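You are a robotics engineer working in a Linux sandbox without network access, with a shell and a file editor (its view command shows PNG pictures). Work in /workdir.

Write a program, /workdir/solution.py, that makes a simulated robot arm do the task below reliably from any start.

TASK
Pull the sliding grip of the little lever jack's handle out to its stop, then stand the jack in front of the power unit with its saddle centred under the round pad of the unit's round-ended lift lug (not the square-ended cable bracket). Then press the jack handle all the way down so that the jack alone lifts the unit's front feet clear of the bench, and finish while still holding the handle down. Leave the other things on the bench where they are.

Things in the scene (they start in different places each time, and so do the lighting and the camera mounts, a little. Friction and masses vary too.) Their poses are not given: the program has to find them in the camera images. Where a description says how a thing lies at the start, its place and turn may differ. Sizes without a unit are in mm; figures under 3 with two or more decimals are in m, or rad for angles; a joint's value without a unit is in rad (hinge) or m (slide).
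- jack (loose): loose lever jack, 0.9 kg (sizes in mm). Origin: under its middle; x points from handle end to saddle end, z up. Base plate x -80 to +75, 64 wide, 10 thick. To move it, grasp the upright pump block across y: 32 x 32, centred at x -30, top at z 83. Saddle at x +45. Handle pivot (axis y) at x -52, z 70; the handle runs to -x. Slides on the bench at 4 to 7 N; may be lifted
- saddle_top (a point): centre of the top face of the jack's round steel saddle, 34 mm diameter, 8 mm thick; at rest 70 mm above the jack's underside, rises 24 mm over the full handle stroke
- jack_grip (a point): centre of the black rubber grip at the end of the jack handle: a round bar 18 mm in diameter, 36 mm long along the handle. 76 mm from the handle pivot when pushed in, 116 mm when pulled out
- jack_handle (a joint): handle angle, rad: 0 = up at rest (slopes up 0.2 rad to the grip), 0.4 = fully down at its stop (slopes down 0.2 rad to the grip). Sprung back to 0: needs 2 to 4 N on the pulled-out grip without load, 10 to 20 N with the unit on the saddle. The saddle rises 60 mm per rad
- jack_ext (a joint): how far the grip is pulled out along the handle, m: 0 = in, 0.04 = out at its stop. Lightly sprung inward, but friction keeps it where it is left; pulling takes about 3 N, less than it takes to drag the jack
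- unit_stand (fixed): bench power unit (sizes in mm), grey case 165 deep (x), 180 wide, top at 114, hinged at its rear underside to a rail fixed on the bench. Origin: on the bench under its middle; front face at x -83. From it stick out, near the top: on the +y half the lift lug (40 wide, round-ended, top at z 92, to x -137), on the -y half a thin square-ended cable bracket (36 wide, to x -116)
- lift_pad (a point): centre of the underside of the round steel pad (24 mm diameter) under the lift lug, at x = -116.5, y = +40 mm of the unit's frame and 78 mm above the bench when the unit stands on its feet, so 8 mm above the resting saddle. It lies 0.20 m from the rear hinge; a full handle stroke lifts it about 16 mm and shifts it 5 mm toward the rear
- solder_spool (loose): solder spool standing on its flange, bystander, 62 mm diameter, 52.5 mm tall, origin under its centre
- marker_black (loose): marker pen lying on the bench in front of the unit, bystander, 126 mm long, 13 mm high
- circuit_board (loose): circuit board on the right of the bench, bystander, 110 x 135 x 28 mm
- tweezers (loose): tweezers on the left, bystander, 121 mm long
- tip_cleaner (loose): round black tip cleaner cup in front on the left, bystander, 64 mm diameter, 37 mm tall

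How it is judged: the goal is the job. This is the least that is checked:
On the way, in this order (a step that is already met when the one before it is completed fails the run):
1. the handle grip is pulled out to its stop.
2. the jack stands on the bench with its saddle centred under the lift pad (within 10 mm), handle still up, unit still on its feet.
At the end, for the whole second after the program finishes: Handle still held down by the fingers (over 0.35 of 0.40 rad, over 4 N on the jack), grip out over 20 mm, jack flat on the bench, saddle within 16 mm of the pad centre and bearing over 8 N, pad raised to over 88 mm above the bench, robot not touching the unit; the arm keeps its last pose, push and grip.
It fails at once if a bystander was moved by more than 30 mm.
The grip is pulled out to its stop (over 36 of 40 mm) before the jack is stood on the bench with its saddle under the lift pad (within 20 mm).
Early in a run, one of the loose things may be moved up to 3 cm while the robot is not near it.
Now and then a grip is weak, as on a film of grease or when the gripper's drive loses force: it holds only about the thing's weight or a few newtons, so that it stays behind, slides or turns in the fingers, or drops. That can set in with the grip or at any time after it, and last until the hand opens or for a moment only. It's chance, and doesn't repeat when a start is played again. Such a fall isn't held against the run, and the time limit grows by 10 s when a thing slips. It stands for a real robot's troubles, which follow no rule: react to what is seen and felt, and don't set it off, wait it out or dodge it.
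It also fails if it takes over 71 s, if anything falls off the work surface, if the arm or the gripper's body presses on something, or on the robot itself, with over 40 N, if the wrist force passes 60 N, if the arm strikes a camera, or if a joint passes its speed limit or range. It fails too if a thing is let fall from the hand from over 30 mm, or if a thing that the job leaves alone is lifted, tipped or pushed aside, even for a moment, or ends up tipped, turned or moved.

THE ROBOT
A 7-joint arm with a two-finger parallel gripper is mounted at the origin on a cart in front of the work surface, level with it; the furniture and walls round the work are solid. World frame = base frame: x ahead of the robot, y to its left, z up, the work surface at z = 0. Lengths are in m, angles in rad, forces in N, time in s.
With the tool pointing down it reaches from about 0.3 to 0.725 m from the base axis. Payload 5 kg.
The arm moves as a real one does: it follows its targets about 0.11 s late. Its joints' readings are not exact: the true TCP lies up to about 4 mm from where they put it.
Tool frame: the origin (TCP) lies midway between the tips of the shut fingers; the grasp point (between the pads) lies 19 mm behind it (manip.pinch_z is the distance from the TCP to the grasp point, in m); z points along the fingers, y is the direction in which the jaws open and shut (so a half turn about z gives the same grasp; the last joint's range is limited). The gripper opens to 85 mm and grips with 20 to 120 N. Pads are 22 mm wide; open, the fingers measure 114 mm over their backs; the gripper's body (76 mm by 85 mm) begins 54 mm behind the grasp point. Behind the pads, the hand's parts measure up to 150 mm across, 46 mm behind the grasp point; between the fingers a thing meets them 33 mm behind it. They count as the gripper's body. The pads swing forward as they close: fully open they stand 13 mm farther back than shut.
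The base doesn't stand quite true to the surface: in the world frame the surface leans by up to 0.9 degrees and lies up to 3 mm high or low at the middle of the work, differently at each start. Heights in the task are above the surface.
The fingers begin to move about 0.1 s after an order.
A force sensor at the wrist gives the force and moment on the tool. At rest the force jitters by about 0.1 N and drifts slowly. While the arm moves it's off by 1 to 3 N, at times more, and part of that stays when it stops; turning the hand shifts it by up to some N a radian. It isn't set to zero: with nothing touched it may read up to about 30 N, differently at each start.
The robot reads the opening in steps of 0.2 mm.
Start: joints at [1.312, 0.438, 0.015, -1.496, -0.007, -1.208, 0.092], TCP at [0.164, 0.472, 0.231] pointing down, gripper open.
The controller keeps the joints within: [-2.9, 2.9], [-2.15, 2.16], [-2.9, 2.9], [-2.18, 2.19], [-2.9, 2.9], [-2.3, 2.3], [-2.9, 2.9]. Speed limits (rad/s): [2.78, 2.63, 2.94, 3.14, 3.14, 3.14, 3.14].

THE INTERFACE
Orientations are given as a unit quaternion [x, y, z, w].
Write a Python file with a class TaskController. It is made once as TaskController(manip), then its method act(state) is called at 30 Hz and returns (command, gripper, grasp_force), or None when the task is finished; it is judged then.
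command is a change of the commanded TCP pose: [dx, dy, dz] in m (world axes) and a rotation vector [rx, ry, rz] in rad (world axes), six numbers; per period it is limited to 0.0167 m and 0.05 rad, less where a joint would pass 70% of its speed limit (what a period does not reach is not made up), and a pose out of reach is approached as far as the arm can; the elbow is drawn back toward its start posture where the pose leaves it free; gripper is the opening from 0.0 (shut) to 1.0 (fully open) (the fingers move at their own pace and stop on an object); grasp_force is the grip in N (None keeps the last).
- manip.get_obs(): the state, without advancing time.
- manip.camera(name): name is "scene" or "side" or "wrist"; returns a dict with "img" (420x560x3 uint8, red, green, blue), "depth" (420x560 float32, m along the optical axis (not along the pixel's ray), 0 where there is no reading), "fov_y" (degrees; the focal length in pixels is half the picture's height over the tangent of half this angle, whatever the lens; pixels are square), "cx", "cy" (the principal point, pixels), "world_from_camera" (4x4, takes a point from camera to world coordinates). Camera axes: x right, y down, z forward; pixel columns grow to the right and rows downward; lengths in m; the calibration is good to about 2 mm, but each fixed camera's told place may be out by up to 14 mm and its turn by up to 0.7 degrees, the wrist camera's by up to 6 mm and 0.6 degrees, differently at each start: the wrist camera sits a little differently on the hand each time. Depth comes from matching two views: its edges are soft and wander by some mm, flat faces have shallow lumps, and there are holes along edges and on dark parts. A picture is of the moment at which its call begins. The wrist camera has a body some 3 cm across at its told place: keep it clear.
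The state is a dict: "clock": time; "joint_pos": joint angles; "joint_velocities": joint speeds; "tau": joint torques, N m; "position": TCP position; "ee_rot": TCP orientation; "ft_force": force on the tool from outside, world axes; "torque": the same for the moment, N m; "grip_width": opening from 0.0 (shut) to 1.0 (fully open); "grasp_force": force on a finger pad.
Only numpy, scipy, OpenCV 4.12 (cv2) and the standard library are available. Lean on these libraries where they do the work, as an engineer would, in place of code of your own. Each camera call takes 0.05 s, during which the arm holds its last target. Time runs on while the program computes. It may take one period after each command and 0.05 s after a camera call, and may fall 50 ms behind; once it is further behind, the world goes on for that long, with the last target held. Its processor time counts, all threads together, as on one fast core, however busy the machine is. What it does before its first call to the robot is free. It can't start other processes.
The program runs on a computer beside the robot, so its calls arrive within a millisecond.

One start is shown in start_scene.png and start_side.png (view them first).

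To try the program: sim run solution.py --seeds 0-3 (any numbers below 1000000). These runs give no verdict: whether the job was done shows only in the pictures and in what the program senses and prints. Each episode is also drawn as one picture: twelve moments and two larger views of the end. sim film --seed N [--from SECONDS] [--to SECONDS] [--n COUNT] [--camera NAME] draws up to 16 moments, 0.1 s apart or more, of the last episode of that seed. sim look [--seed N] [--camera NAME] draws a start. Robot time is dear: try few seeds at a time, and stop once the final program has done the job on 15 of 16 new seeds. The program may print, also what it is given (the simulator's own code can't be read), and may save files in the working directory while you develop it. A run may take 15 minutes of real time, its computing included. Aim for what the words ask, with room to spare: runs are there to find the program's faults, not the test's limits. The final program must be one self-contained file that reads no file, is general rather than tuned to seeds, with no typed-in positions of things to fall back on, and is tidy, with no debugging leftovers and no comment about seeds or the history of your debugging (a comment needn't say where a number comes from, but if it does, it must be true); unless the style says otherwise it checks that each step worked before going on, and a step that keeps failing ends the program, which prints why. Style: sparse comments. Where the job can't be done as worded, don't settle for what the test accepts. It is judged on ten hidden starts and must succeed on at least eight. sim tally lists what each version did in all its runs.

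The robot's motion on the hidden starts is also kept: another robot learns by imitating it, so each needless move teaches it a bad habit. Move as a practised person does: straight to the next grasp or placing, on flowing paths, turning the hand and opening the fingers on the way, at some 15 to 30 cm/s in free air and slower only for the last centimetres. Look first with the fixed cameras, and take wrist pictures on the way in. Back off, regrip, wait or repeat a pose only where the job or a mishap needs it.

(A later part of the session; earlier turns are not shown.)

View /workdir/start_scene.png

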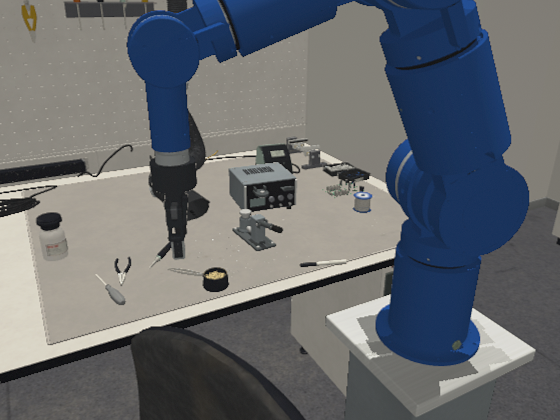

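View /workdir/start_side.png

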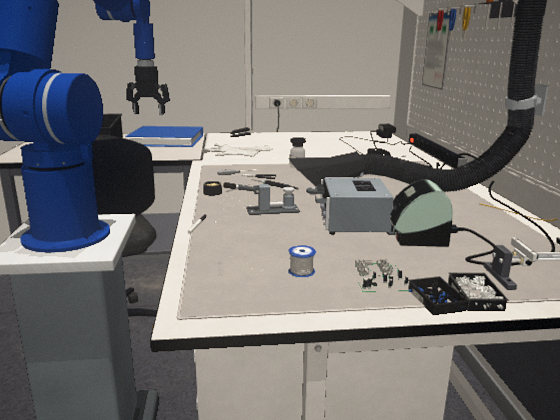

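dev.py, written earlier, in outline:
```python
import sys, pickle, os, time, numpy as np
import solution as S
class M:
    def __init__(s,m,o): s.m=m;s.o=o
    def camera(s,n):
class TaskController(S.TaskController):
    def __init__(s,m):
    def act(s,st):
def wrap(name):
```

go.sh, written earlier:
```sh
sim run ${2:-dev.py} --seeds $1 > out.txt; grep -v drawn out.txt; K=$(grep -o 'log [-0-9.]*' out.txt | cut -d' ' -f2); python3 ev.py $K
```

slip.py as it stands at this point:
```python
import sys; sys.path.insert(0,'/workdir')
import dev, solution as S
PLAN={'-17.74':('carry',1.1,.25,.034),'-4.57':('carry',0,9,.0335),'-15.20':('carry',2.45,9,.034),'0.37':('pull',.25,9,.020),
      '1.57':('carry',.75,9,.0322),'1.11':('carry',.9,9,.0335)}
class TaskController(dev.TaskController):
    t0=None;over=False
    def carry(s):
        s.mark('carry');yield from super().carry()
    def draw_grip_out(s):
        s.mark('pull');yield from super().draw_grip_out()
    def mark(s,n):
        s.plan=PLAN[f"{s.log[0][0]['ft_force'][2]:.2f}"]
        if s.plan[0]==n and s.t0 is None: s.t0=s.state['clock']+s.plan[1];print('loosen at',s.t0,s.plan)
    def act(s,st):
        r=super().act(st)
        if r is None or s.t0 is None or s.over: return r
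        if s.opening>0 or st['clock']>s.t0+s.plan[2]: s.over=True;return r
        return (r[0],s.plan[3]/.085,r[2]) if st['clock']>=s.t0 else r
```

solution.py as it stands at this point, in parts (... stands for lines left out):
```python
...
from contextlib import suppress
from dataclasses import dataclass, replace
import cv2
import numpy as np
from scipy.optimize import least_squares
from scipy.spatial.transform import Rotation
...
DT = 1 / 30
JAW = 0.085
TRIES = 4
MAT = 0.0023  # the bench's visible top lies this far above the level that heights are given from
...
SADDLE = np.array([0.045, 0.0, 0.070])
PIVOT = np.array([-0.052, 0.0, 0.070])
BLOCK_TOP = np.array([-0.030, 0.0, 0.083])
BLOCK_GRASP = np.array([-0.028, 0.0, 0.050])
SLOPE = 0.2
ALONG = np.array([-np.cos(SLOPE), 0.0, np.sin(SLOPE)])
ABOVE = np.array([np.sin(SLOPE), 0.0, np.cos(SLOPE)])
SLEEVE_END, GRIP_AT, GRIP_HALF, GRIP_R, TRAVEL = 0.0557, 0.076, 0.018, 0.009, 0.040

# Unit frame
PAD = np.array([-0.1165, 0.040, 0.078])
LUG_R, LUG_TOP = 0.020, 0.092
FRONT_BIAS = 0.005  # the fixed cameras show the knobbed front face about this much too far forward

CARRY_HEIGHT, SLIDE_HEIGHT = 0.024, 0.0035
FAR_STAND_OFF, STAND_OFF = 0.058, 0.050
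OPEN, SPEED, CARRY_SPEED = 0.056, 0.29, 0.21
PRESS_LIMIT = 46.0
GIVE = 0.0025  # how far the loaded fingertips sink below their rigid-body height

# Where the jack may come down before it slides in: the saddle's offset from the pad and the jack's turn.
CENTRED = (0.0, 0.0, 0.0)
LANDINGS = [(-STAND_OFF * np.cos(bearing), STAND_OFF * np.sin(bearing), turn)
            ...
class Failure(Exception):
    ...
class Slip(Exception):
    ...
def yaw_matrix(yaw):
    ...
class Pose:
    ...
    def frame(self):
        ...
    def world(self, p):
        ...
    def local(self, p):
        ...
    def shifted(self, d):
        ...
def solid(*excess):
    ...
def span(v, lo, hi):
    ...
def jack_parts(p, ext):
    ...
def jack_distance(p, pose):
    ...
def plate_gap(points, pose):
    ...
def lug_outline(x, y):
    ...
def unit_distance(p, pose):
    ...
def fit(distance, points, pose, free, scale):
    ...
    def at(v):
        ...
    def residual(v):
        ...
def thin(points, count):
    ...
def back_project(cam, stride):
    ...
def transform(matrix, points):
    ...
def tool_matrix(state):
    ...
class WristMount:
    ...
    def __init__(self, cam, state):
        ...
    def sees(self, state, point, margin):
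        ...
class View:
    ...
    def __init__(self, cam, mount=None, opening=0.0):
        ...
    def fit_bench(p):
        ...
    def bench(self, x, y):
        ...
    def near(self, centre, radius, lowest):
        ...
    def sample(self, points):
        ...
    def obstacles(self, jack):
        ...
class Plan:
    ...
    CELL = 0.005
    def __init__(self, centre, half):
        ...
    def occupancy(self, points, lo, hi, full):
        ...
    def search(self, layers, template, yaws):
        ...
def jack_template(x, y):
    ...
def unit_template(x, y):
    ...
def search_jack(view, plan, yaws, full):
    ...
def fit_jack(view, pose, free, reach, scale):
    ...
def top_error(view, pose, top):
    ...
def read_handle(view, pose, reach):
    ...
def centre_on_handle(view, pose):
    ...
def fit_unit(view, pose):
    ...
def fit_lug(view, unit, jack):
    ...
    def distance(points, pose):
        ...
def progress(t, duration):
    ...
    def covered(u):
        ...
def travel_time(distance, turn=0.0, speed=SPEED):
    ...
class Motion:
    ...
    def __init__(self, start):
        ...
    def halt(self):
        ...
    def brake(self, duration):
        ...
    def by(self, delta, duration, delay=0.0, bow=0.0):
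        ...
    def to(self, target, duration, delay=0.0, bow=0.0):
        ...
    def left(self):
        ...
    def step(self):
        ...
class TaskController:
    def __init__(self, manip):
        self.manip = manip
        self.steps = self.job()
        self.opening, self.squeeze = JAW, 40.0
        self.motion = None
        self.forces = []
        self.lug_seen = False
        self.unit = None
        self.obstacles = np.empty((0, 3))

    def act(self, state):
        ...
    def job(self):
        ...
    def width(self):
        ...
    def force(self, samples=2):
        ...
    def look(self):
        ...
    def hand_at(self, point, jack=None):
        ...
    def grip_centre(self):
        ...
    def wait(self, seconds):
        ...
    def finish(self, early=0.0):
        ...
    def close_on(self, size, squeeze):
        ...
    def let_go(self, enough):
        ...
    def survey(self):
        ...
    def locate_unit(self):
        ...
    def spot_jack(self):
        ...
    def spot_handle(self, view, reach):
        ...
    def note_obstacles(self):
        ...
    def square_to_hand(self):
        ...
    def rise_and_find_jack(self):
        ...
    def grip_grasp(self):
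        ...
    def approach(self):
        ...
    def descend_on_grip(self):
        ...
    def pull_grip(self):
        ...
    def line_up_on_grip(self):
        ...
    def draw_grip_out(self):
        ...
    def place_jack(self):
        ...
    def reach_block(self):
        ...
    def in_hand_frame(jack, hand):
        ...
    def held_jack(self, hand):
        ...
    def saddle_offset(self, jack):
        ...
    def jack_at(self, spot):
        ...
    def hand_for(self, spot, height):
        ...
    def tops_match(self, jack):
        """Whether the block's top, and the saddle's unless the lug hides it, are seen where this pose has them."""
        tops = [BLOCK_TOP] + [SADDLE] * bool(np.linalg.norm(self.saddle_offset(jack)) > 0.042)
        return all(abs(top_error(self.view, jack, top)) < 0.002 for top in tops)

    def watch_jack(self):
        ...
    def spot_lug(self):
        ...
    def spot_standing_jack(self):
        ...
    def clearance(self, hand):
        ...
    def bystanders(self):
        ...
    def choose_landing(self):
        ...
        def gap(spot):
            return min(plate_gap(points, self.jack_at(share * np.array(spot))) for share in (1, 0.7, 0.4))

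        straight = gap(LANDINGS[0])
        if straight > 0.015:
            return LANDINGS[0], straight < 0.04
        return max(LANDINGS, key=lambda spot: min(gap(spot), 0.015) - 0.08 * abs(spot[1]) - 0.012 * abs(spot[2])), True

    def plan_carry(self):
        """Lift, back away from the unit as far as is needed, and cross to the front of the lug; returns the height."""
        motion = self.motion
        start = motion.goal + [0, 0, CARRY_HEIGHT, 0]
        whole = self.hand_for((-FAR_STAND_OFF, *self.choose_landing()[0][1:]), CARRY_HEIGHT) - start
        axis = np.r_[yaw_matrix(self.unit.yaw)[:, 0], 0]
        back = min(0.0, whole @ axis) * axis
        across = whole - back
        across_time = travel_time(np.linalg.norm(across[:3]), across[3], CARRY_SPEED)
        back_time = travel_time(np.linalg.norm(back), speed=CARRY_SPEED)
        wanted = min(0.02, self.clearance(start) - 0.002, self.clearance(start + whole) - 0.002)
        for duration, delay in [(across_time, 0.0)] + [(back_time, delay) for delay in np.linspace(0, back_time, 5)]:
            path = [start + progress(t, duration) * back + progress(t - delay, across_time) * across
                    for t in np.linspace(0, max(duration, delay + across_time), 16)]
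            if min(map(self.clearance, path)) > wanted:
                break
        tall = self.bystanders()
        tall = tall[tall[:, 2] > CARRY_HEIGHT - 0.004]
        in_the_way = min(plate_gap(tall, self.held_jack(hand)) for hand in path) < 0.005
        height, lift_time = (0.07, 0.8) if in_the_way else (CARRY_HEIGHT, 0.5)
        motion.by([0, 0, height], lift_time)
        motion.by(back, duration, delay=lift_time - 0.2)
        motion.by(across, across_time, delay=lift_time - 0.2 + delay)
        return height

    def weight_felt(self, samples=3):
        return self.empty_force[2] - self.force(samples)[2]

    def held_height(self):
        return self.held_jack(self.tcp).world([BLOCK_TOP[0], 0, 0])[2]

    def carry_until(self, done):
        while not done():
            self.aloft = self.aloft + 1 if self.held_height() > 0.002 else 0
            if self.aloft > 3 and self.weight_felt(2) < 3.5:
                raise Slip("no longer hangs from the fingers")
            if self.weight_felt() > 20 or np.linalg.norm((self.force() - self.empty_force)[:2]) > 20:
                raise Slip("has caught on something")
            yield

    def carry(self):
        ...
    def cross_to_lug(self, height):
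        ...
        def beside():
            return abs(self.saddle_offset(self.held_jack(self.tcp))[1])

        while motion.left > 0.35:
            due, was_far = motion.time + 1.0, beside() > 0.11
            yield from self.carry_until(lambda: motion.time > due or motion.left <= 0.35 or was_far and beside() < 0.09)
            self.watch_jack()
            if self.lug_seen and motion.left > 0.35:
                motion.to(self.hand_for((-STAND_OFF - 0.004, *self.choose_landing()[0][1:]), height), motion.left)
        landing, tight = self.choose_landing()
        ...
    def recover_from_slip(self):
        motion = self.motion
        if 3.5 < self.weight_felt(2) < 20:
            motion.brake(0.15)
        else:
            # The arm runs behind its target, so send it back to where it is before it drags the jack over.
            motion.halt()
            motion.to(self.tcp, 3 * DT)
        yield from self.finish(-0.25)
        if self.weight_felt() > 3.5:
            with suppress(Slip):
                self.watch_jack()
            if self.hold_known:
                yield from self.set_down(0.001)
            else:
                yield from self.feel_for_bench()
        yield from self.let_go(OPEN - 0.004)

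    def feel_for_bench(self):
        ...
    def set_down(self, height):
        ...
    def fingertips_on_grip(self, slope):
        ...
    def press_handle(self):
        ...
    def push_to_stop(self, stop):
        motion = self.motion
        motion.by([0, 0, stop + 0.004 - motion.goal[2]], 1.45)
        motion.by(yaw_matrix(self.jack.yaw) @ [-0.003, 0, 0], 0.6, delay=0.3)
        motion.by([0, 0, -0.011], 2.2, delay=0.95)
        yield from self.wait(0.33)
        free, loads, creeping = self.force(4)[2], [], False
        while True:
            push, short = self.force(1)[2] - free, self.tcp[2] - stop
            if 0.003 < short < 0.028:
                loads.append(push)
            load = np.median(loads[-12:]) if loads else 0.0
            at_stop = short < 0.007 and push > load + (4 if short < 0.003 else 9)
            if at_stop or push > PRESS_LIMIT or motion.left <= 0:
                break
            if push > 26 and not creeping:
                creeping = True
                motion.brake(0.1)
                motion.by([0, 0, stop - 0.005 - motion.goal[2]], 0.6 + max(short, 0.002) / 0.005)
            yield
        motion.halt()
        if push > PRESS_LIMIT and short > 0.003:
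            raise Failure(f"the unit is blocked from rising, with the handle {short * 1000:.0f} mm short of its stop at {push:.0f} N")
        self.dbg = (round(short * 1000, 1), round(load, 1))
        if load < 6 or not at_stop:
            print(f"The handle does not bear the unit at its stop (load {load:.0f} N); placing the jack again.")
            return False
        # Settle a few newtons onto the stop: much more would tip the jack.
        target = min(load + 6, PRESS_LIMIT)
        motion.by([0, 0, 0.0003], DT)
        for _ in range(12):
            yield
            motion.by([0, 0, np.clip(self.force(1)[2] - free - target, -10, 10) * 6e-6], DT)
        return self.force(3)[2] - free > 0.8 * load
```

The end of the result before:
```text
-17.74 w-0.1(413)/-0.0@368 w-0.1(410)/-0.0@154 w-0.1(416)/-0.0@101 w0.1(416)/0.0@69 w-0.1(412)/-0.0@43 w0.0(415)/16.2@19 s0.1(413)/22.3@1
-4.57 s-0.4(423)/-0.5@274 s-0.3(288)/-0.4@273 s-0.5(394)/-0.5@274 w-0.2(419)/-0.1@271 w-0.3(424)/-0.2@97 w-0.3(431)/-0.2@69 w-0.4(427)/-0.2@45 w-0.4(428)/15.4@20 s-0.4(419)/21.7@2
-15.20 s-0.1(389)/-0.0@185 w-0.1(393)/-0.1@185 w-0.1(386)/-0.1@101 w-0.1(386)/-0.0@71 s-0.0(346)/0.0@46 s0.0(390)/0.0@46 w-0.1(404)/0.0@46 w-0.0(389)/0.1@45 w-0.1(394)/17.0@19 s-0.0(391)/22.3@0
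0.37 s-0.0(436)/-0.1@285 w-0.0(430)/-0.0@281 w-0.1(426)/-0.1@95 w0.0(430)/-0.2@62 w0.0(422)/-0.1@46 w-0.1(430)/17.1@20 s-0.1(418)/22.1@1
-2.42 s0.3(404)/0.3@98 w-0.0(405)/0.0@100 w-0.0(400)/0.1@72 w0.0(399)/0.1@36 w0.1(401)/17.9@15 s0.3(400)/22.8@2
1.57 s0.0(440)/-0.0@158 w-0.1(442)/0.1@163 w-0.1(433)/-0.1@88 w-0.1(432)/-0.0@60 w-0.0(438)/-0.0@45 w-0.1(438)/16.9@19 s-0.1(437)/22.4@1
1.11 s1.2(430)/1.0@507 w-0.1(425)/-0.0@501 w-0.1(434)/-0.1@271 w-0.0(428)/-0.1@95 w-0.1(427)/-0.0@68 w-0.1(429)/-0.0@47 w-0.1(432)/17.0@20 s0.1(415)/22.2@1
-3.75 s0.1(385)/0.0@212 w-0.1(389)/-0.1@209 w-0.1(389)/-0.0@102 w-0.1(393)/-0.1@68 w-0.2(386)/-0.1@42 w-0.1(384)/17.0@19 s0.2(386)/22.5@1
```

```bash
cd /workdir; sed -i 's/jack, top)) < 0.002 for top/jack, top)) < 0.003 for top/' solution.py; sed -i "s/'-4.57':('carry',0,9,.0335)/'-4.57':('carry',.25,.12,.0335)/" slip.py; sh go.sh 0,1,6,7 slip.py | grep -v 'spot_jack\|spot_handle\|survey'
```

```text
seed 0: ran (20.27 s, 0.26 s of it while the program computed)
  peaks (forces smoothed over 0.04 s; joint_speed as a share of its limit): {'wrist_N': 28.66, 'joint_speed': 0.26}
  printed:
    7.58 #9 spot_standin True J(534.4 -339.5 8.7 z0.0 p0.0 e41.2) pad[667.5  34.3] off[  -5.8 -377.5] False
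    loosen at 9.025 ('carry', 1.1, 0.25, 0.034)
    8.39 #10 watch_jack None J(534.8 -334.5 9.6 z21.1 p0.5 e41.2) pad[667.5  34.3] off[  -6.3 -371.7] False
    The jack no longer hangs from the fingers; taking it again.
    SLIP 9.575 (542.5 -228.1 3.1 z0.4 p0.2 e41.2)
    9.99 #12 spot_standin True J(542.9 -228.4 2.6 z0.0 p0.0 e41.2) pad[667.5  34.3] off[ -20.4 -271.8] False
    10.61 #13 spot_standin True J(542.7 -228.6 2.6 z0.0 p0.0 e41.2) pad[667.5  34.3] off[ -20.6 -272. ] False
    11.43 #14 watch_jack None J(540.9 -226.8 2.6 z23.7 p0.2 e41.2) pad[667.5  34.3] off[ -22.5 -270.6] False
    12.51 #15 watch_jack None J(556.7 -60.4 -5.8 z26.7 p0.4 e41.2) pad[666.2  31.7] off[ -41.4 -108.4] True
    13.03 #16 watch_jack None J(567.7 32.2 -10.6 z30.3 p-0.4 e41.2) pad[668.2  35.8] off[-52.8 -24. ] True
    13.91 #17 watch_jack None J(584.1 57.5 -12.6 z5.1 p-0.4 e41.2) pad[668.6  36.3] off[-42.5   2.2] True
    14.29 #18 watch_jack None J(607.4 50.7 -12.7 z4.5 p-0.3 e41.2) pad[668.8  35.6] off[-18.6   1.2] True
    15.31 #19 spot_standin True J(625.9 45.0 -12.7 z0.0 p0.0 e41.2) pad[669.2  35.2] off[ 0.7 -0. ] True
    log -17.74 end 18.88 (np.float64(0.1), np.float64(18.8))
seed 1: ran (18.71 s, 0.23 s of it while the program computed)
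  peaks (forces smoothed over 0.04 s; joint_speed as a share of its limit): {'wrist_N': 51.79, 'joint_speed': 0.33}
  printed:
    6.84 #9 spot_standin True J(631.4 -231.8 2.0 z0.0 p0.0 e39.7) pad[602.   31.8] off[  26.5 -271. ] False
    loosen at 7.4417 ('carry', 0.25, 0.12, 0.0335)
    The jack no longer hangs from the fingers; taking it again.
    8.29 #10 spot_standin True J(630.0 -228.4 2.5 z0.0 p0.0 e39.7) pad[602.   31.8] off[  25.8 -267. ] False
    8.88 #11 spot_standin True J(629.9 -228.4 2.5 z0.0 p0.0 e39.7) pad[602.   31.8] off[  25.7 -267.1] False
    9.69 #12 watch_jack None J(626.5 -225.8 2.6 z18.1 p0.4 e39.7) pad[602.   31.8] off[  23.4 -263.9] False
    10.78 #13 watch_jack None J(516.5 -75.9 7.8 z24.6 p0.3 e39.7) pad[600.2  31. ] off[-56.1 -92.3] True
    11.12 #14 watch_jack None J(506.0 -17.0 9.4 z24.4 p0.4 e39.7) pad[600.6  34.2] off[-56.8 -34.1] True
    12.24 #15 watch_jack None J(512.7 18.1 10.1 z4.2 p0.0 e39.7) pad[601.2  36. ] off[-45.3  -2. ] True
    12.62 #16 watch_jack None J(538.0 25.3 10.3 z4.9 p0.1 e39.7) pad[602.4  35.8] off[-20.1   1.2] True
    13.61 #17 spot_standin True J(557.4 27.6 10.2 z0.0 p0.0 e39.7) pad[603.   35.7] off[-1.3  0.2] True
    log -4.57 end 17.31 (np.float64(-1.2), np.float64(18.6))
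seed 6: ran (18.37 s, 0.27 s of it while the program computed)
  peaks (forces smoothed over 0.04 s; joint_speed as a share of its limit): {'wrist_N': 24.19, 'joint_speed': 0.26}
  printed:
    The grip is out only 9 mm; taking it again.
    6.78 #11 spot_standin True J(516.8 272.4 0.7 z0.0 p0.0 e40.2) pad[614.3 128.7] off[-19.8 152.2] False
    loosen at 7.8833 ('carry', 0.75, 9, 0.0322)
    7.60 #12 watch_jack None J(516.5 277.9 1.8 z22.8 p0.1 e40.2) pad[614.3 128.7] off[-18.6 158.4] False
    The jack no longer hangs from the fingers; taking it again.
    8.72 #13 spot_standin True J(511.9 231.6 6.1 z0.0 p0.0 e40.2) pad[614.3 128.7] off[-32.8 117.6] False
    9.33 #14 spot_standin True J(511.8 229.3 6.7 z0.0 p0.0 e40.2) pad[614.3 128.7] off[-33.3 115.8] False
    10.15 #15 watch_jack None J(510.1 231.5 6.3 z22.5 p0.2 e40.2) pad[614.3 128.7] off[-34.3 118.1] False
    10.60 #16 watch_jack None J(510.1 196.7 8.4 z24.9 p0.5 e40.2) pad[614.4 131.6] off[-42.1  82.9] True
    10.95 #17 watch_jack None J(512.0 138.7 11.4 z24.6 p0.6 e40.2) pad[614.  128.7] off[-51.6  31.1] True
    12.07 #18 watch_jack None J(527.9 109.5 12.5 z4.5 p-0.2 e40.2) pad[614.1 127.3] off[-43.3   1.3] True
    12.45 #19 watch_jack None J(552.4 113.4 12.5 z4.7 p-0.1 e40.2) pad[615.  126.8] off[-19.1   0.5] True
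    13.43 #20 spot_standin True J(570.4 117.1 12.6 z0.0 p0.0 e40.2) pad[615.4 126.6] off[-1.   0.5] True
    log 1.57 end 16.97 (np.float64(-0.0), np.float64(16.0))
seed 7: ran (20.45 s, 0.27 s of it while the program computed)
  peaks (forces smoothed over 0.04 s; joint_speed as a share of its limit): {'wrist_N': 26.56, 'joint_speed': 0.3}
  printed:
    7.25 #9 spot_standin True J(492.9 -398.8 -9.2 z0.0 p0.0 e40.2) pad[559.4 100.8] off[  22.5 -506.7] False
    loosen at 8.5 ('carry', 0.9, 9, 0.0335)
    8.07 #10 watch_jack None J(494.6 -394.1 -8.8 z21.2 p0.5 e40.2) pad[559.4 100.8] off[  24.4 -501.7] False
    The jack no longer hangs from the fingers; taking it again.
    9.35 #11 spot_standin True J(487.2 -322.5 -8.9 z0.0 p0.0 e40.2) pad[559.4 100.8] off[  10.2 -431.1] False
    9.97 #12 spot_standin True J(487.5 -322.1 -8.5 z0.0 p0.0 e40.2) pad[559.4 100.8] off[  10.4 -430.3] False
    10.78 #13 watch_jack None J(486.6 -319.8 -8.8 z22.3 p0.4 e40.2) pad[559.4 100.8] off[   9.8 -428.3] False
    11.87 #14 watch_jack None J(476.1 -148.0 -6.8 z26.0 p0.5 e40.2) pad[559.4 100.8] off[ -15.6 -256.6] False
    12.72 #15 watch_jack None J(462.7 21.4 -5.4 z25.5 p0.5 e40.2) pad[560.   99.6] off[-44.6 -86.7] True
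    13.07 #16 watch_jack None J(456.7 81.0 -5.0 z25.4 p0.4 e40.2) pad[560.9 101.5] off[-56.6 -29.6] True
    14.18 #17 watch_jack None J(469.9 108.3 -5.0 z3.2 p0.3 e40.2) pad[561.9 103. ] off[-46.7  -2.8] True
    14.57 #18 watch_jack None J(497.8 108.4 -5.1 z4.0 p0.1 e40.2) pad[562.8 102.2] off[-20.3   0.4] True
    15.52 #19 spot_standin True J(517.0 105.6 -5.1 z0.0 p0.0 e40.2) pad[563.2 101.8] off[-1.4 -0.2] True
    log 1.11 end 19.05 (np.float64(-0.2), np.float64(16.8))
4 run
-17.74 lift 9.3 maxF before press 31.4 at 9.7 final [-0.3  0.1 25.4] vmax 0.32 lane gap None
-4.57 lift 17.1 maxF before press 53.6 at 8.0 final [-4.   1.8 25.3] vmax 0.33 lane gap 88
1.57 lift 18.9 maxF before press 14.7 at 8.5 final [-1.4  0.7 22.6] vmax 0.32 lane gap 73
1.11 lift 14.3 maxF before press 26.6 at 7.7 final [-2.7  1.1 24.4] vmax 0.35 lane gap None
```

```bash
cd /workdir; python3 - <<'E'
s=open('solution.py').read()
def R(a,b):
    global s
    assert s.count(a)==1,a
    s=s.replace(a,b)
R('''        if 3.5 < self.weight_felt(2) < 20:
            motion.brake(0.15)
        else:
            # The arm runs behind its target, so send it back to where it is before it drags the jack over.
            motion.halt()
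            motion.to(self.tcp, 3 * DT)
        yield from self.finish(-0.25)
        if self.weight_felt() > 3.5:
''','''        dropped = self.weight_felt(2) < 3.5
        if dropped:
            self.opening = OPEN
        # The arm runs behind its target, so send it back to where it is before it drags the jack over.
        motion.halt()
        motion.to(np.r_[self.tcp[:2], max(self.tcp[2] + 0.001, motion.now[2]), self.tcp[3]], 3 * DT if dropped else 0.25)
        yield from self.finish(-0.25)
        if not dropped and self.weight_felt() > 3.5:
''')
R('''            if self.lug_seen and motion.left > 0.35:
                motion.to(self.hand_for((-STAND_OFF - 0.004, *self.choose_landing()[0][1:]), height), motion.left)
''','''            if motion.left > 0.35:
                motion.to(self.hand_for(self.crossing_end(), height), motion.left)
''')
R("self.hand_for((-FAR_STAND_OFF, *self.choose_landing()[0][1:]), CARRY_HEIGHT)","self.hand_for(self.crossing_end(), CARRY_HEIGHT)")
R("    def plan_carry(",'''    def crossing_end(self):
        return -STAND_OFF - (0.004 if self.lug_seen else 0.008), *self.choose_landing()[0][1:]

    def plan_carry(''')
R("FAR_STAND_OFF, STAND_OFF = 0.058, 0.050\n","STAND_OFF = 0.050\n")
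open('solution.py','w').write(s)
E
cat > obst.py <<'E'
import sys; sys.path.insert(0,'/workdir')
import dev, slip, numpy as np, solution as S
FAKE={'-17.74':([-.15,-.01,.012],[-.19,-.12,.012]),'-15.20':([-.16,.06,.012],[-.165,-.06,.012]),'0.37':([-.1,-.14,.05],[-.12,-.16,.05])}
slip.PLAN.update({k:('none',) for k in FAKE})
class TaskController(slip.TaskController):
    def locate_unit(s):
        yield from super().locate_unit()
        k=f"{s.log[0][0]['ft_force'][2]:.2f}"
        if k in FAKE: s.obstacles=np.r_[s.obstacles,s.unit.world(np.linspace(*FAKE[k],60)+S.PAD*[1,1,0])]
    def choose_landing(s):
        r=super().choose_landing();print('landing',np.round(r[0],3),r[1]);return r
E
sh go.sh 0-3 obst.py | grep -v 'spot_jack\|spot_handle\|survey'
```

```text
seed 0: ran (19.02 s, 0.25 s of it while the program computed)
  peaks (forces smoothed over 0.04 s; joint_speed as a share of its limit): {'wrist_N': 26.87, 'joint_speed': 0.26}
  printed:
    7.57 #9 spot_standin True J(534.3 -339.5 8.9 z0.0 p0.0 e41.2) pad[667.7  34.1] off[  -6.2 -377.3] False
    landing [-0.035  0.036 -0.35 ] True
    8.38 #10 watch_jack None J(534.8 -335.1 9.3 z20.8 p0.3 e41.2) pad[667.7  34.1] off[  -6.5 -372.3] False
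    9.47 #11 watch_jack None J(519.7 -170.5 -5.8 z27.1 p0.5 e41.2) pad[667.7  34.1] off[ -54.2 -226.6] False
    landing [-0.035  0.036 -0.35 ] True
    10.28 #12 watch_jack None J(555.7 -20.6 -20.4 z31.8 p-0.2 e41.2) pad[666.8  34.4] off[-52.  -84.1] True
    landing [-0.035  0.036 -0.35 ] True
    10.83 #13 watch_jack None J(577.6 73.3 -30.1 z31.5 p-0.3 e41.2) pad[668.7  36. ] off[-54.6   3. ] True
    landing [-0.035  0.036 -0.35 ] True
    12.28 #14 watch_jack None J(610.6 84.2 -25.8 z0.5 p0.2 e41.2) pad[669.2  35.9] off[-23.6  23.9] True
    12.67 #15 watch_jack None J(618.4 61.4 -18.3 z0.6 p0.2 e41.2) pad[669.   35.5] off[-10.1   9.7] True
    14.05 #16 spot_standin True J(625.2 45.9 -12.6 z0.0 p0.0 e41.2) pad[669.1  35.2] off[-0.2  0.9] True
    log -17.74 end 17.62 (np.float64(0.0), np.float64(18.7))
seed 1: ran (18.55 s, 0.27 s of it while the program computed)
  peaks (forces smoothed over 0.04 s; joint_speed as a share of its limit): {'wrist_N': 28.97, 'joint_speed': 0.33}
  printed:
    6.88 #9 spot_standin True J(631.9 -231.6 2.0 z0.0 p0.0 e39.2) pad[604.   33.7] off[  25.  -272.4] False
    loosen at 7.4833 ('carry', 0.25, 0.12, 0.0335)
    landing [-0.05  0.    0.  ] True
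    The jack no longer hangs from the fingers; taking it again.
    8.10 #10 spot_standin True J(630.6 -228.8 3.2 z0.0 p0.0 e39.2) pad[604.   33.7] off[  24.4 -268.6] False
    8.72 #11 spot_standin True J(630.6 -229.0 3.0 z0.0 p0.0 e39.2) pad[604.   33.7] off[  24.3 -268.9] False
    landing [-0.05  0.    0.  ] True
    9.53 #12 watch_jack None J(628.0 -226.8 3.4 z20.1 p0.4 e39.2) pad[604.   33.7] off[  22.6 -266. ] False
    10.62 #13 watch_jack None J(518.8 -76.2 7.9 z25.0 p0.3 e39.2) pad[600.3  30.8] off[-53.9 -92.7] True
    landing [-0.05  0.    0.  ] True
    10.97 #14 watch_jack None J(508.1 -17.1 9.5 z24.6 p0.3 e39.2) pad[600.8  34. ] off[-55.  -34.4] True
    landing [-0.05  0.    0.  ] True
    12.08 #15 watch_jack None J(513.6 17.8 10.1 z4.4 p-0.1 e39.2) pad[601.3  36. ] off[-44.7  -2.5] True
    12.47 #16 watch_jack None J(538.6 24.9 10.3 z5.0 p-0.2 e39.2) pad[602.3  35.8] off[-19.9   0.6] True
    13.45 #17 spot_standin True J(557.5 28.2 10.2 z0.0 p0.0 e39.2) pad[602.9  35.7] off[-1.1  0.6] True
    log -4.57 end 17.15 (np.float64(-1.1), np.float64(18.6))
seed 2: ran (16.43 s, 0.27 s of it while the program computed)
  peaks (forces smoothed over 0.04 s; joint_speed as a share of its limit): {'wrist_N': 28.36, 'joint_speed': 0.29}
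  printed:
    6.62 #9 spot_standin True J(606.1 -148.8 -2.8 z0.0 p0.0 e39.7) pad[621.4  31.5] off[  51.9 -177.4] False
    landing [-0.035 -0.036  0.   ] True
    7.43 #10 watch_jack None J(604.9 -148.9 -3.1 z20.8 p0.3 e39.7) pad[621.4  31.5] off[  51.2 -177.9] False
    8.52 #11 watch_jack None J(503.1 -79.9 -4.6 z24.4 p0.6 e39.7) pad[621.4  31.5] off[ -58.  -123.2] False
    landing [-0.035 -0.036  0.   ] True
    8.73 #12 watch_jack None J(507.3 -43.7 -5.4 z24.0 p0.6 e39.7) pad[621.2  31.7] off[-58.  -87.5] True
    landing [-0.035 -0.036  0.   ] True
    8.92 #13 watch_jack None J(508.6 -17.7 -6.1 z23.9 p0.6 e39.7) pad[621.7  32.9] off[-60.3 -63.4] True
    landing [-0.035 -0.036  0.   ] True
    10.10 #14 watch_jack None J(540.2 9.8 -7.3 z2.9 p0.3 e39.7) pad[623.   34.4] off[-33.7 -34.7] True
    10.48 #15 watch_jack None J(563.1 26.4 -7.2 z4.1 p0.2 e39.7) pad[623.3  34.6] off[-13.5 -15.6] True
    11.47 #16 spot_standin True J(579.1 42.7 -6.9 z0.0 p0.0 e39.7) pad[623.6  34.8] off[-0.1  2.5] True
    log -15.20 end 15.03 (np.float64(-0.1), np.float64(19.4))
seed 3: ran (19.25 s, 0.27 s of it while the program computed)
  peaks (forces smoothed over 0.04 s; joint_speed as a share of its limit): {'wrist_N': 25.7, 'joint_speed': 0.34}
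  printed:
    6.72 #9 spot_standin True J(549.1 -194.6 18.0 z0.0 p0.0 e40.2) pad[616.9 103.4] off[   1.  -285.2] False
    landing [-0.05  0.    0.  ] True
    SLIP 7.5333 (546.9 -189.2 18.4 z0.2 p0.2 e40.2)
    The jack has moved in the fingers; taking it again.
    8.02 #11 spot_standin True J(547.2 -189.0 18.5 z0.0 p0.0 e40.2) pad[616.9 103.4] off[  -1.6 -279.5] False
    8.70 #12 spot_standin True J(547.2 -189.1 18.2 z0.0 p0.0 e40.2) pad[616.9 103.4] off[  -1.6 -279.7] False
    landing [-0.05  0.    0.  ] True
    9.52 #13 watch_jack None J(541.9 -188.1 18.5 z27.9 p1.9 e40.2) pad[616.9 103.4] off[  -4.9 -278.1] False
    10.60 #14 watch_jack None J(534.4 -84.5 10.8 z70.4 p2.0 e40.2) pad[616.9 103.4] off[ -19.6 -181.6] False
    landing [-0.05  0.    0.  ] True
    11.15 #15 watch_jack None J(522.7 18.4 2.8 z69.8 p2.0 e40.2) pad[616.5 101.9] off[-38.9 -85.1] True
    landing [-0.05  0.    0.  ] True
    11.53 #16 watch_jack None J(513.8 83.3 -2.4 z70.3 p1.9 e40.2) pad[617.3 103.5] off[-54.  -27.3] True
    landing [-0.05  0.    0.  ] True
    13.02 #17 watch_jack None J(526.2 111.5 -5.2 z3.7 p1.5 e40.2) pad[616.9 104.2] off[-44.1  -1. ] True
    13.40 #18 watch_jack None J(552.0 110.2 -5.2 z4.1 p1.5 e40.2) pad[617.7 103.6] off[-19.1   0.6] True
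    14.32 #19 spot_standin True J(571.3 107.9 -5.2 z0.0 p0.0 e40.2) pad[618.3 103.4] off[-2.2  0.3] True
    log 0.37 end 17.85 (np.float64(0.1), np.float64(16.1))
4 run
-17.74 lift 13.6 maxF before press 23.2 at 12.2 final [-0.3  0.3 25.5] vmax 0.32 lane gap None
-4.57 lift 19.3 maxF before press 33.8 at 9.2 final [-4.1  1.8 26.4] vmax 0.33 lane gap 88
-15.20 lift 15.9 maxF before press 24.5 at 7.1 final [-3.   2.8 26.8] vmax 0.32 lane gap 113
0.37 lift 14.9 maxF before press 21.1 at 7.2 final [-2.8 -0.  25.7] vmax 0.39 lane gap 89
```

```bash
cd /workdir; python3 - <<'E'
s=open('solution.py').read()
def R(a,b):
    global s
    assert s.count(a)==1,a
    s=s.replace(a,b)
R('''                raise Slip("has caught on something")
''','''                raise Slip("has caught on something")
            if self.weight_felt(1) < 0:
                self.motion.by([0, 0, 0.0003], DT)
''')
R("    def carry_until(self, done):\n",'    def carry_until(self, done):\n        """Keep moving while feeling for a lost or snagged jack, and ease it up if it rubs on the bench."""\n')
R("        self.dbg = (round(short * 1000, 1), round(load, 1))\n","")
R('''        return self.force(3)[2] - free > 0.8 * load
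''','''        push = self.force(3)[2] - free
        if push < 0.8 * load:
            print("The fingers have lost the handle; placing the jack again.")
            return False
        print(f"Holding the handle at its stop with {push:.0f} N, {load:.0f} N of it for the unit.")
        return True
''')
R("        self.lug_seen = False\n        self.unit = None\n","        self.jack = self.unit = self.hold = None\n        self.lug_seen = self.hold_known = False\n")
open('solution.py','w').write(s)
E
sh go.sh 10-17 | grep -v 'watch_jack\|survey'
```

View /workdir/pics/b.png

```text
seed 10: ran (17.53 s, 0.27 s of it while the program computed)
  peaks (forces smoothed over 0.04 s; joint_speed as a share of its limit): {'wrist_N': 25.26, 'joint_speed': 0.36}
  printed:
    3.05 #3 spot_jack True J(478.6 -289.0 17.8 z0.0 p0.0 e9.7)
    3.93 #4 spot_jack True J(482.4 -309.5 17.7 z0.0 p0.0 e10.2)
    4.85 #5 spot_handle True J(481.9 -309.7 17.7 z0.0 p0.0 e9.7)
    6.17 #6 spot_handle True J(478.5 -310.7 17.7 z0.0 p0.0 e40.7)
    7.35 #9 spot_standin True J(479.4 -311.9 17.5 z0.0 p0.0 e40.7) pad[680.7  21.9] off[-108.  -340.6] False
    12.50 #16 spot_standin True J(637.3 29.4 -8.7 z0.0 p0.0 e40.7) pad[682.2  22.3] off[-0.5  0.2] True
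    13.38 #17 spot_handle True J(637.2 29.2 -8.7 z0.0 p0.0 e38.7) pad[682.2  22.3] off[-0.6 -0. ] True
    Holding the handle at its stop with 25 N, 17 N of it for the unit.
    log 10.66 end 16.13 
seed 11: ran (15.87 s, 0.28 s of it while the program computed)
  peaks (forces smoothed over 0.04 s; joint_speed as a share of its limit): {'wrist_N': 25.07, 'joint_speed': 0.24}
  printed:
    2.27 #3 spot_jack True J(528.3 224.7 -33.0 z0.0 p0.0 e4.2)
    2.88 #4 spot_jack True J(528.6 224.4 -33.1 z0.0 p0.0 e2.7)
    3.43 #5 spot_handle True J(518.7 250.7 -33.1 z0.0 p0.0 e1.2)
    5.42 #6 spot_handle True J(516.7 250.6 -33.1 z0.0 p0.0 e39.7)
    6.60 #9 spot_standin True J(515.3 249.0 -33.4 z0.0 p0.0 e39.7) pad[593.8 -28.1] off[-144.1  211.2] False
    10.97 #15 spot_standin True J(552.0 -8.4 -25.1 z0.0 p0.0 e39.7) pad[594.6 -28.3] off[-2.  0.] True
    11.85 #16 spot_handle True J(550.9 -7.0 -25.1 z0.0 p0.0 e42.7) pad[594.6 -28.3] off[-3.6  0.8] True
    Holding the handle at its stop with 24 N, 17 N of it for the unit.
    log -6.26 end 14.47 
seed 12: ran (16.71 s, 0.28 s of it while the program computed)
  peaks (forces smoothed over 0.04 s; joint_speed as a share of its limit): {'wrist_N': 28.75, 'joint_speed': 0.29}
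  printed:
    2.92 #3 spot_jack True J(604.1 -161.3 -17.8 z0.0 p0.0 e10.7)
    3.54 #4 spot_jack True J(603.3 -161.7 -17.8 z0.0 p0.0 e10.7)
    4.09 #5 spot_handle True J(602.3 -161.4 -17.8 z0.0 p0.0 e10.7)
    5.41 #6 spot_handle True J(600.3 -160.9 -17.8 z0.0 p0.0 e40.7)
    6.59 #9 spot_standin True J(600.1 -160.7 -18.3 z0.0 p0.0 e40.7) pad[560.6 167.7] off[ 140.2 -323. ] False
    11.88 #16 spot_standin True J(513.2 178.3 -10.0 z0.0 p0.0 e40.7) pad[558.8 170.6] off[-1.3 -0.3] True
    12.76 #17 spot_handle True J(512.2 179.1 -10.0 z0.0 p0.0 e40.2) pad[558.8 170.6] off[-2.4  0.3] True
    Holding the handle at its stop with 27 N, 19 N of it for the unit.
    log -3.51 end 15.31 
seed 13: ran (18.08 s, 0.28 s of it while the program computed)
  peaks (forces smoothed over 0.04 s; joint_speed as a share of its limit): {'wrist_N': 29.17, 'joint_speed': 0.28}
  printed:
    2.80 #3 spot_jack True J(580.9 -207.1 -13.0 z0.0 p0.0 e8.2)
    3.55 #4 spot_jack True J(578.2 -208.0 -13.1 z0.0 p0.0 e8.7)
    4.07 #5 spot_handle True J(577.6 -207.9 -13.1 z0.0 p0.0 e8.2)
    5.42 #6 spot_handle True J(574.5 -207.7 -13.1 z0.0 p0.0 e39.7)
    6.60 #9 spot_standin True J(574.5 -207.3 -12.7 z0.0 p0.0 e39.7) pad[675.1  84. ] off[ -26.6 -305.4] False
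    The jack no longer hangs from the fingers; taking it again.
    7.78 #10 spot_standin True J(574.5 -207.8 -13.4 z0.0 p0.0 e39.7) pad[675.1  84. ] off[ -26.5 -306.4] False
    8.40 #11 spot_standin True J(574.4 -207.4 -13.5 z0.0 p0.0 e39.7) pad[675.1  84. ] off[ -26.7 -306.1] False
    13.12 #18 spot_standin True J(628.5 92.3 -5.7 z0.0 p0.0 e39.7) pad[674.6  88.4] off[-1.2 -0.7] True
    14.00 #19 spot_handle True J(628.5 92.8 -5.7 z0.0 p0.0 e39.2) pad[674.6  88.4] off[-1.3 -0.2] True
    Holding the handle at its stop with 26 N, 20 N of it for the unit.
    log 6.84 end 16.68 
seed 14: ran (15.23 s, 0.28 s of it while the program computed)
  peaks (forces smoothed over 0.04 s; joint_speed as a share of its limit): {'wrist_N': 24.78, 'joint_speed': 0.28}
  printed:
    2.10 #3 spot_jack True J(617.6 181.0 -10.3 z0.0 p0.0 e10.2)
    2.72 #4 spot_jack True J(638.3 174.8 -10.2 z0.0 p0.0 e10.7)
    3.63 #5 spot_handle True J(637.3 174.9 -10.2 z0.0 p0.0 e9.7)
    4.95 #6 spot_handle True J(633.7 177.5 -10.1 z0.0 p0.0 e41.2)
    6.13 #9 spot_standin True J(633.0 175.8 -9.7 z0.0 p0.0 e41.2) pad[661.5   9. ] off[ 40.1 154.8] False
    10.23 #15 spot_standin True J(615.7 -2.4 8.8 z0.0 p0.0 e41.2) pad[662.3   3.9] off[-2.   0.9] True
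    11.12 #16 spot_handle True J(615.1 -2.2 8.8 z0.0 p0.0 e38.7) pad[662.3   3.9] off[-2.6  1.2] True
    Holding the handle at its stop with 23 N, 17 N of it for the unit.
    log -2.96 end 13.83 
seed 15: ran (17.47 s, 0.27 s of it while the program computed)
  peaks (forces smoothed over 0.04 s; joint_speed as a share of its limit): {'wrist_N': 25.3, 'joint_speed': 0.24}
  printed:
    1.65 #3 spot_jack True J(497.0 200.9 -17.4 z0.0 p0.0 e10.2)
    2.43 #4 spot_jack True J(497.5 200.5 -17.0 z0.0 p0.0 e10.7)
    2.98 #5 spot_handle True J(497.9 200.3 -17.0 z0.0 p0.0 e10.2)
    4.30 #6 spot_handle True J(494.8 202.3 -16.9 z0.0 p0.0 e40.2)
    5.48 #9 spot_standin True J(493.8 200.8 -17.3 z0.0 p0.0 e40.2) pad[631.3  43.1] off[-148.    88.7] False
    SLIP 6.3 (490.4 204.3 -16.8 z19.2 p2.8 e40.2)
    The jack has moved in the fingers; taking it again.
    SLIP 6.8833 (492.2 205.2 -16.8 z24.3 p2.7 e40.2)
    8.07 #12 spot_standin True J(491.3 204.0 -16.6 z0.0 p0.0 e40.2) pad[631.3  43.1] off[-151.7   91. ] False
    8.58 #13 spot_standin True J(491.4 204.1 -16.5 z0.0 p0.0 e40.2) pad[631.3  43.1] off[-151.7   91.1] False
    12.40 #18 spot_standin True J(590.7 63.5 -25.7 z0.0 p0.0 e40.2) pad[630.6  43.5] off[0.4 0.7] True
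    13.28 #19 spot_handle True J(589.9 64.5 -25.8 z0.0 p0.0 e44.2) pad[630.6  43.5] off[-0.7  1.2] True
    Holding the handle at its stop with 25 N, 17 N of it for the unit.
    log 4.93 end 16.07 
seed 16: ran (16.9 s, 0.25 s of it while the program computed)
  peaks (forces smoothed over 0.04 s; joint_speed as a share of its limit): {'wrist_N': 26.98, 'joint_speed': 0.27}
  printed:
    3.03 #3 spot_jack True J(591.8 -207.3 31.0 z0.0 p0.0 e2.7)
    3.85 #4 spot_jack True J(590.0 -208.1 30.8 z0.0 p0.0 e3.7)
    4.43 #5 spot_handle True J(590.3 -207.9 30.8 z0.0 p0.0 e2.7)
    5.82 #6 spot_handle True J(587.1 -209.4 30.8 z0.0 p0.0 e40.2)
    7.00 #9 spot_standin True J(587.7 -209.2 30.8 z0.0 p0.0 e40.2) pad[653.9  37.5] off[ -16.  -224.8] False
    11.83 #15 spot_standin True J(612.3 41.3 -3.0 z0.0 p0.0 e40.2) pad[657.6  37.9] off[-0.4  1. ] True
    12.72 #16 spot_handle True J(611.7 40.9 -3.0 z0.0 p0.0 e39.2) pad[657.6  37.9] off[-1.   0.6] True
    Holding the handle at its stop with 26 N, 18 N of it for the unit.
    log 6.62 end 15.5 
seed 17: stopped at 3.58 s: joint 7 passed its speed limit (3.58 s, 0.26 s of it while the program computed)
  peaks (forces smoothed over 0.04 s; joint_speed as a share of its limit): {'wrist_N': 12.59, 'joint_speed': 1.4}
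  printed:
    1.61 #3 spot_jack True J(510.4 218.9 11.5 z0.0 p0.0 e7.2)
    2.33 #4 spot_jack True J(509.8 217.1 11.1 z0.0 p0.0 e7.2)
    2.88 #5 spot_handle True J(509.2 217.0 11.1 z0.0 p0.0 e6.7)
8 run
10.66 lift 15.7 maxF before press 16.0 at 7.9 final [-1.1  4.2 24.8] vmax 0.41 lane gap 195
-6.26 lift 22.4 maxF before press 13.7 at 6.9 final [-0.2  3.1 24. ] vmax 0.32 lane gap None
-3.51 lift 17.5 maxF before press 30.2 at 7.1 final [ 0.5  1.1 26.9] vmax 0.31 lane gap -95
6.84 lift 14.1 maxF before press 31.0 at 7.0 final [-1.1  2.6 26. ] vmax 0.33 lane gap 154
-2.96 lift 13.4 maxF before press 18.5 at 6.5 final [-2.5  0.7 23.3] vmax 0.33 lane gap 122
4.93 lift 16.0 maxF before press 19.9 at 9.0 final [-1.5  0.9 24.9] vmax 0.31 lane gap None
6.62 lift 13.0 maxF before press 11.4 at 7.7 final [-3.8  5.1 26.6] vmax 0.32 lane gap 90
```

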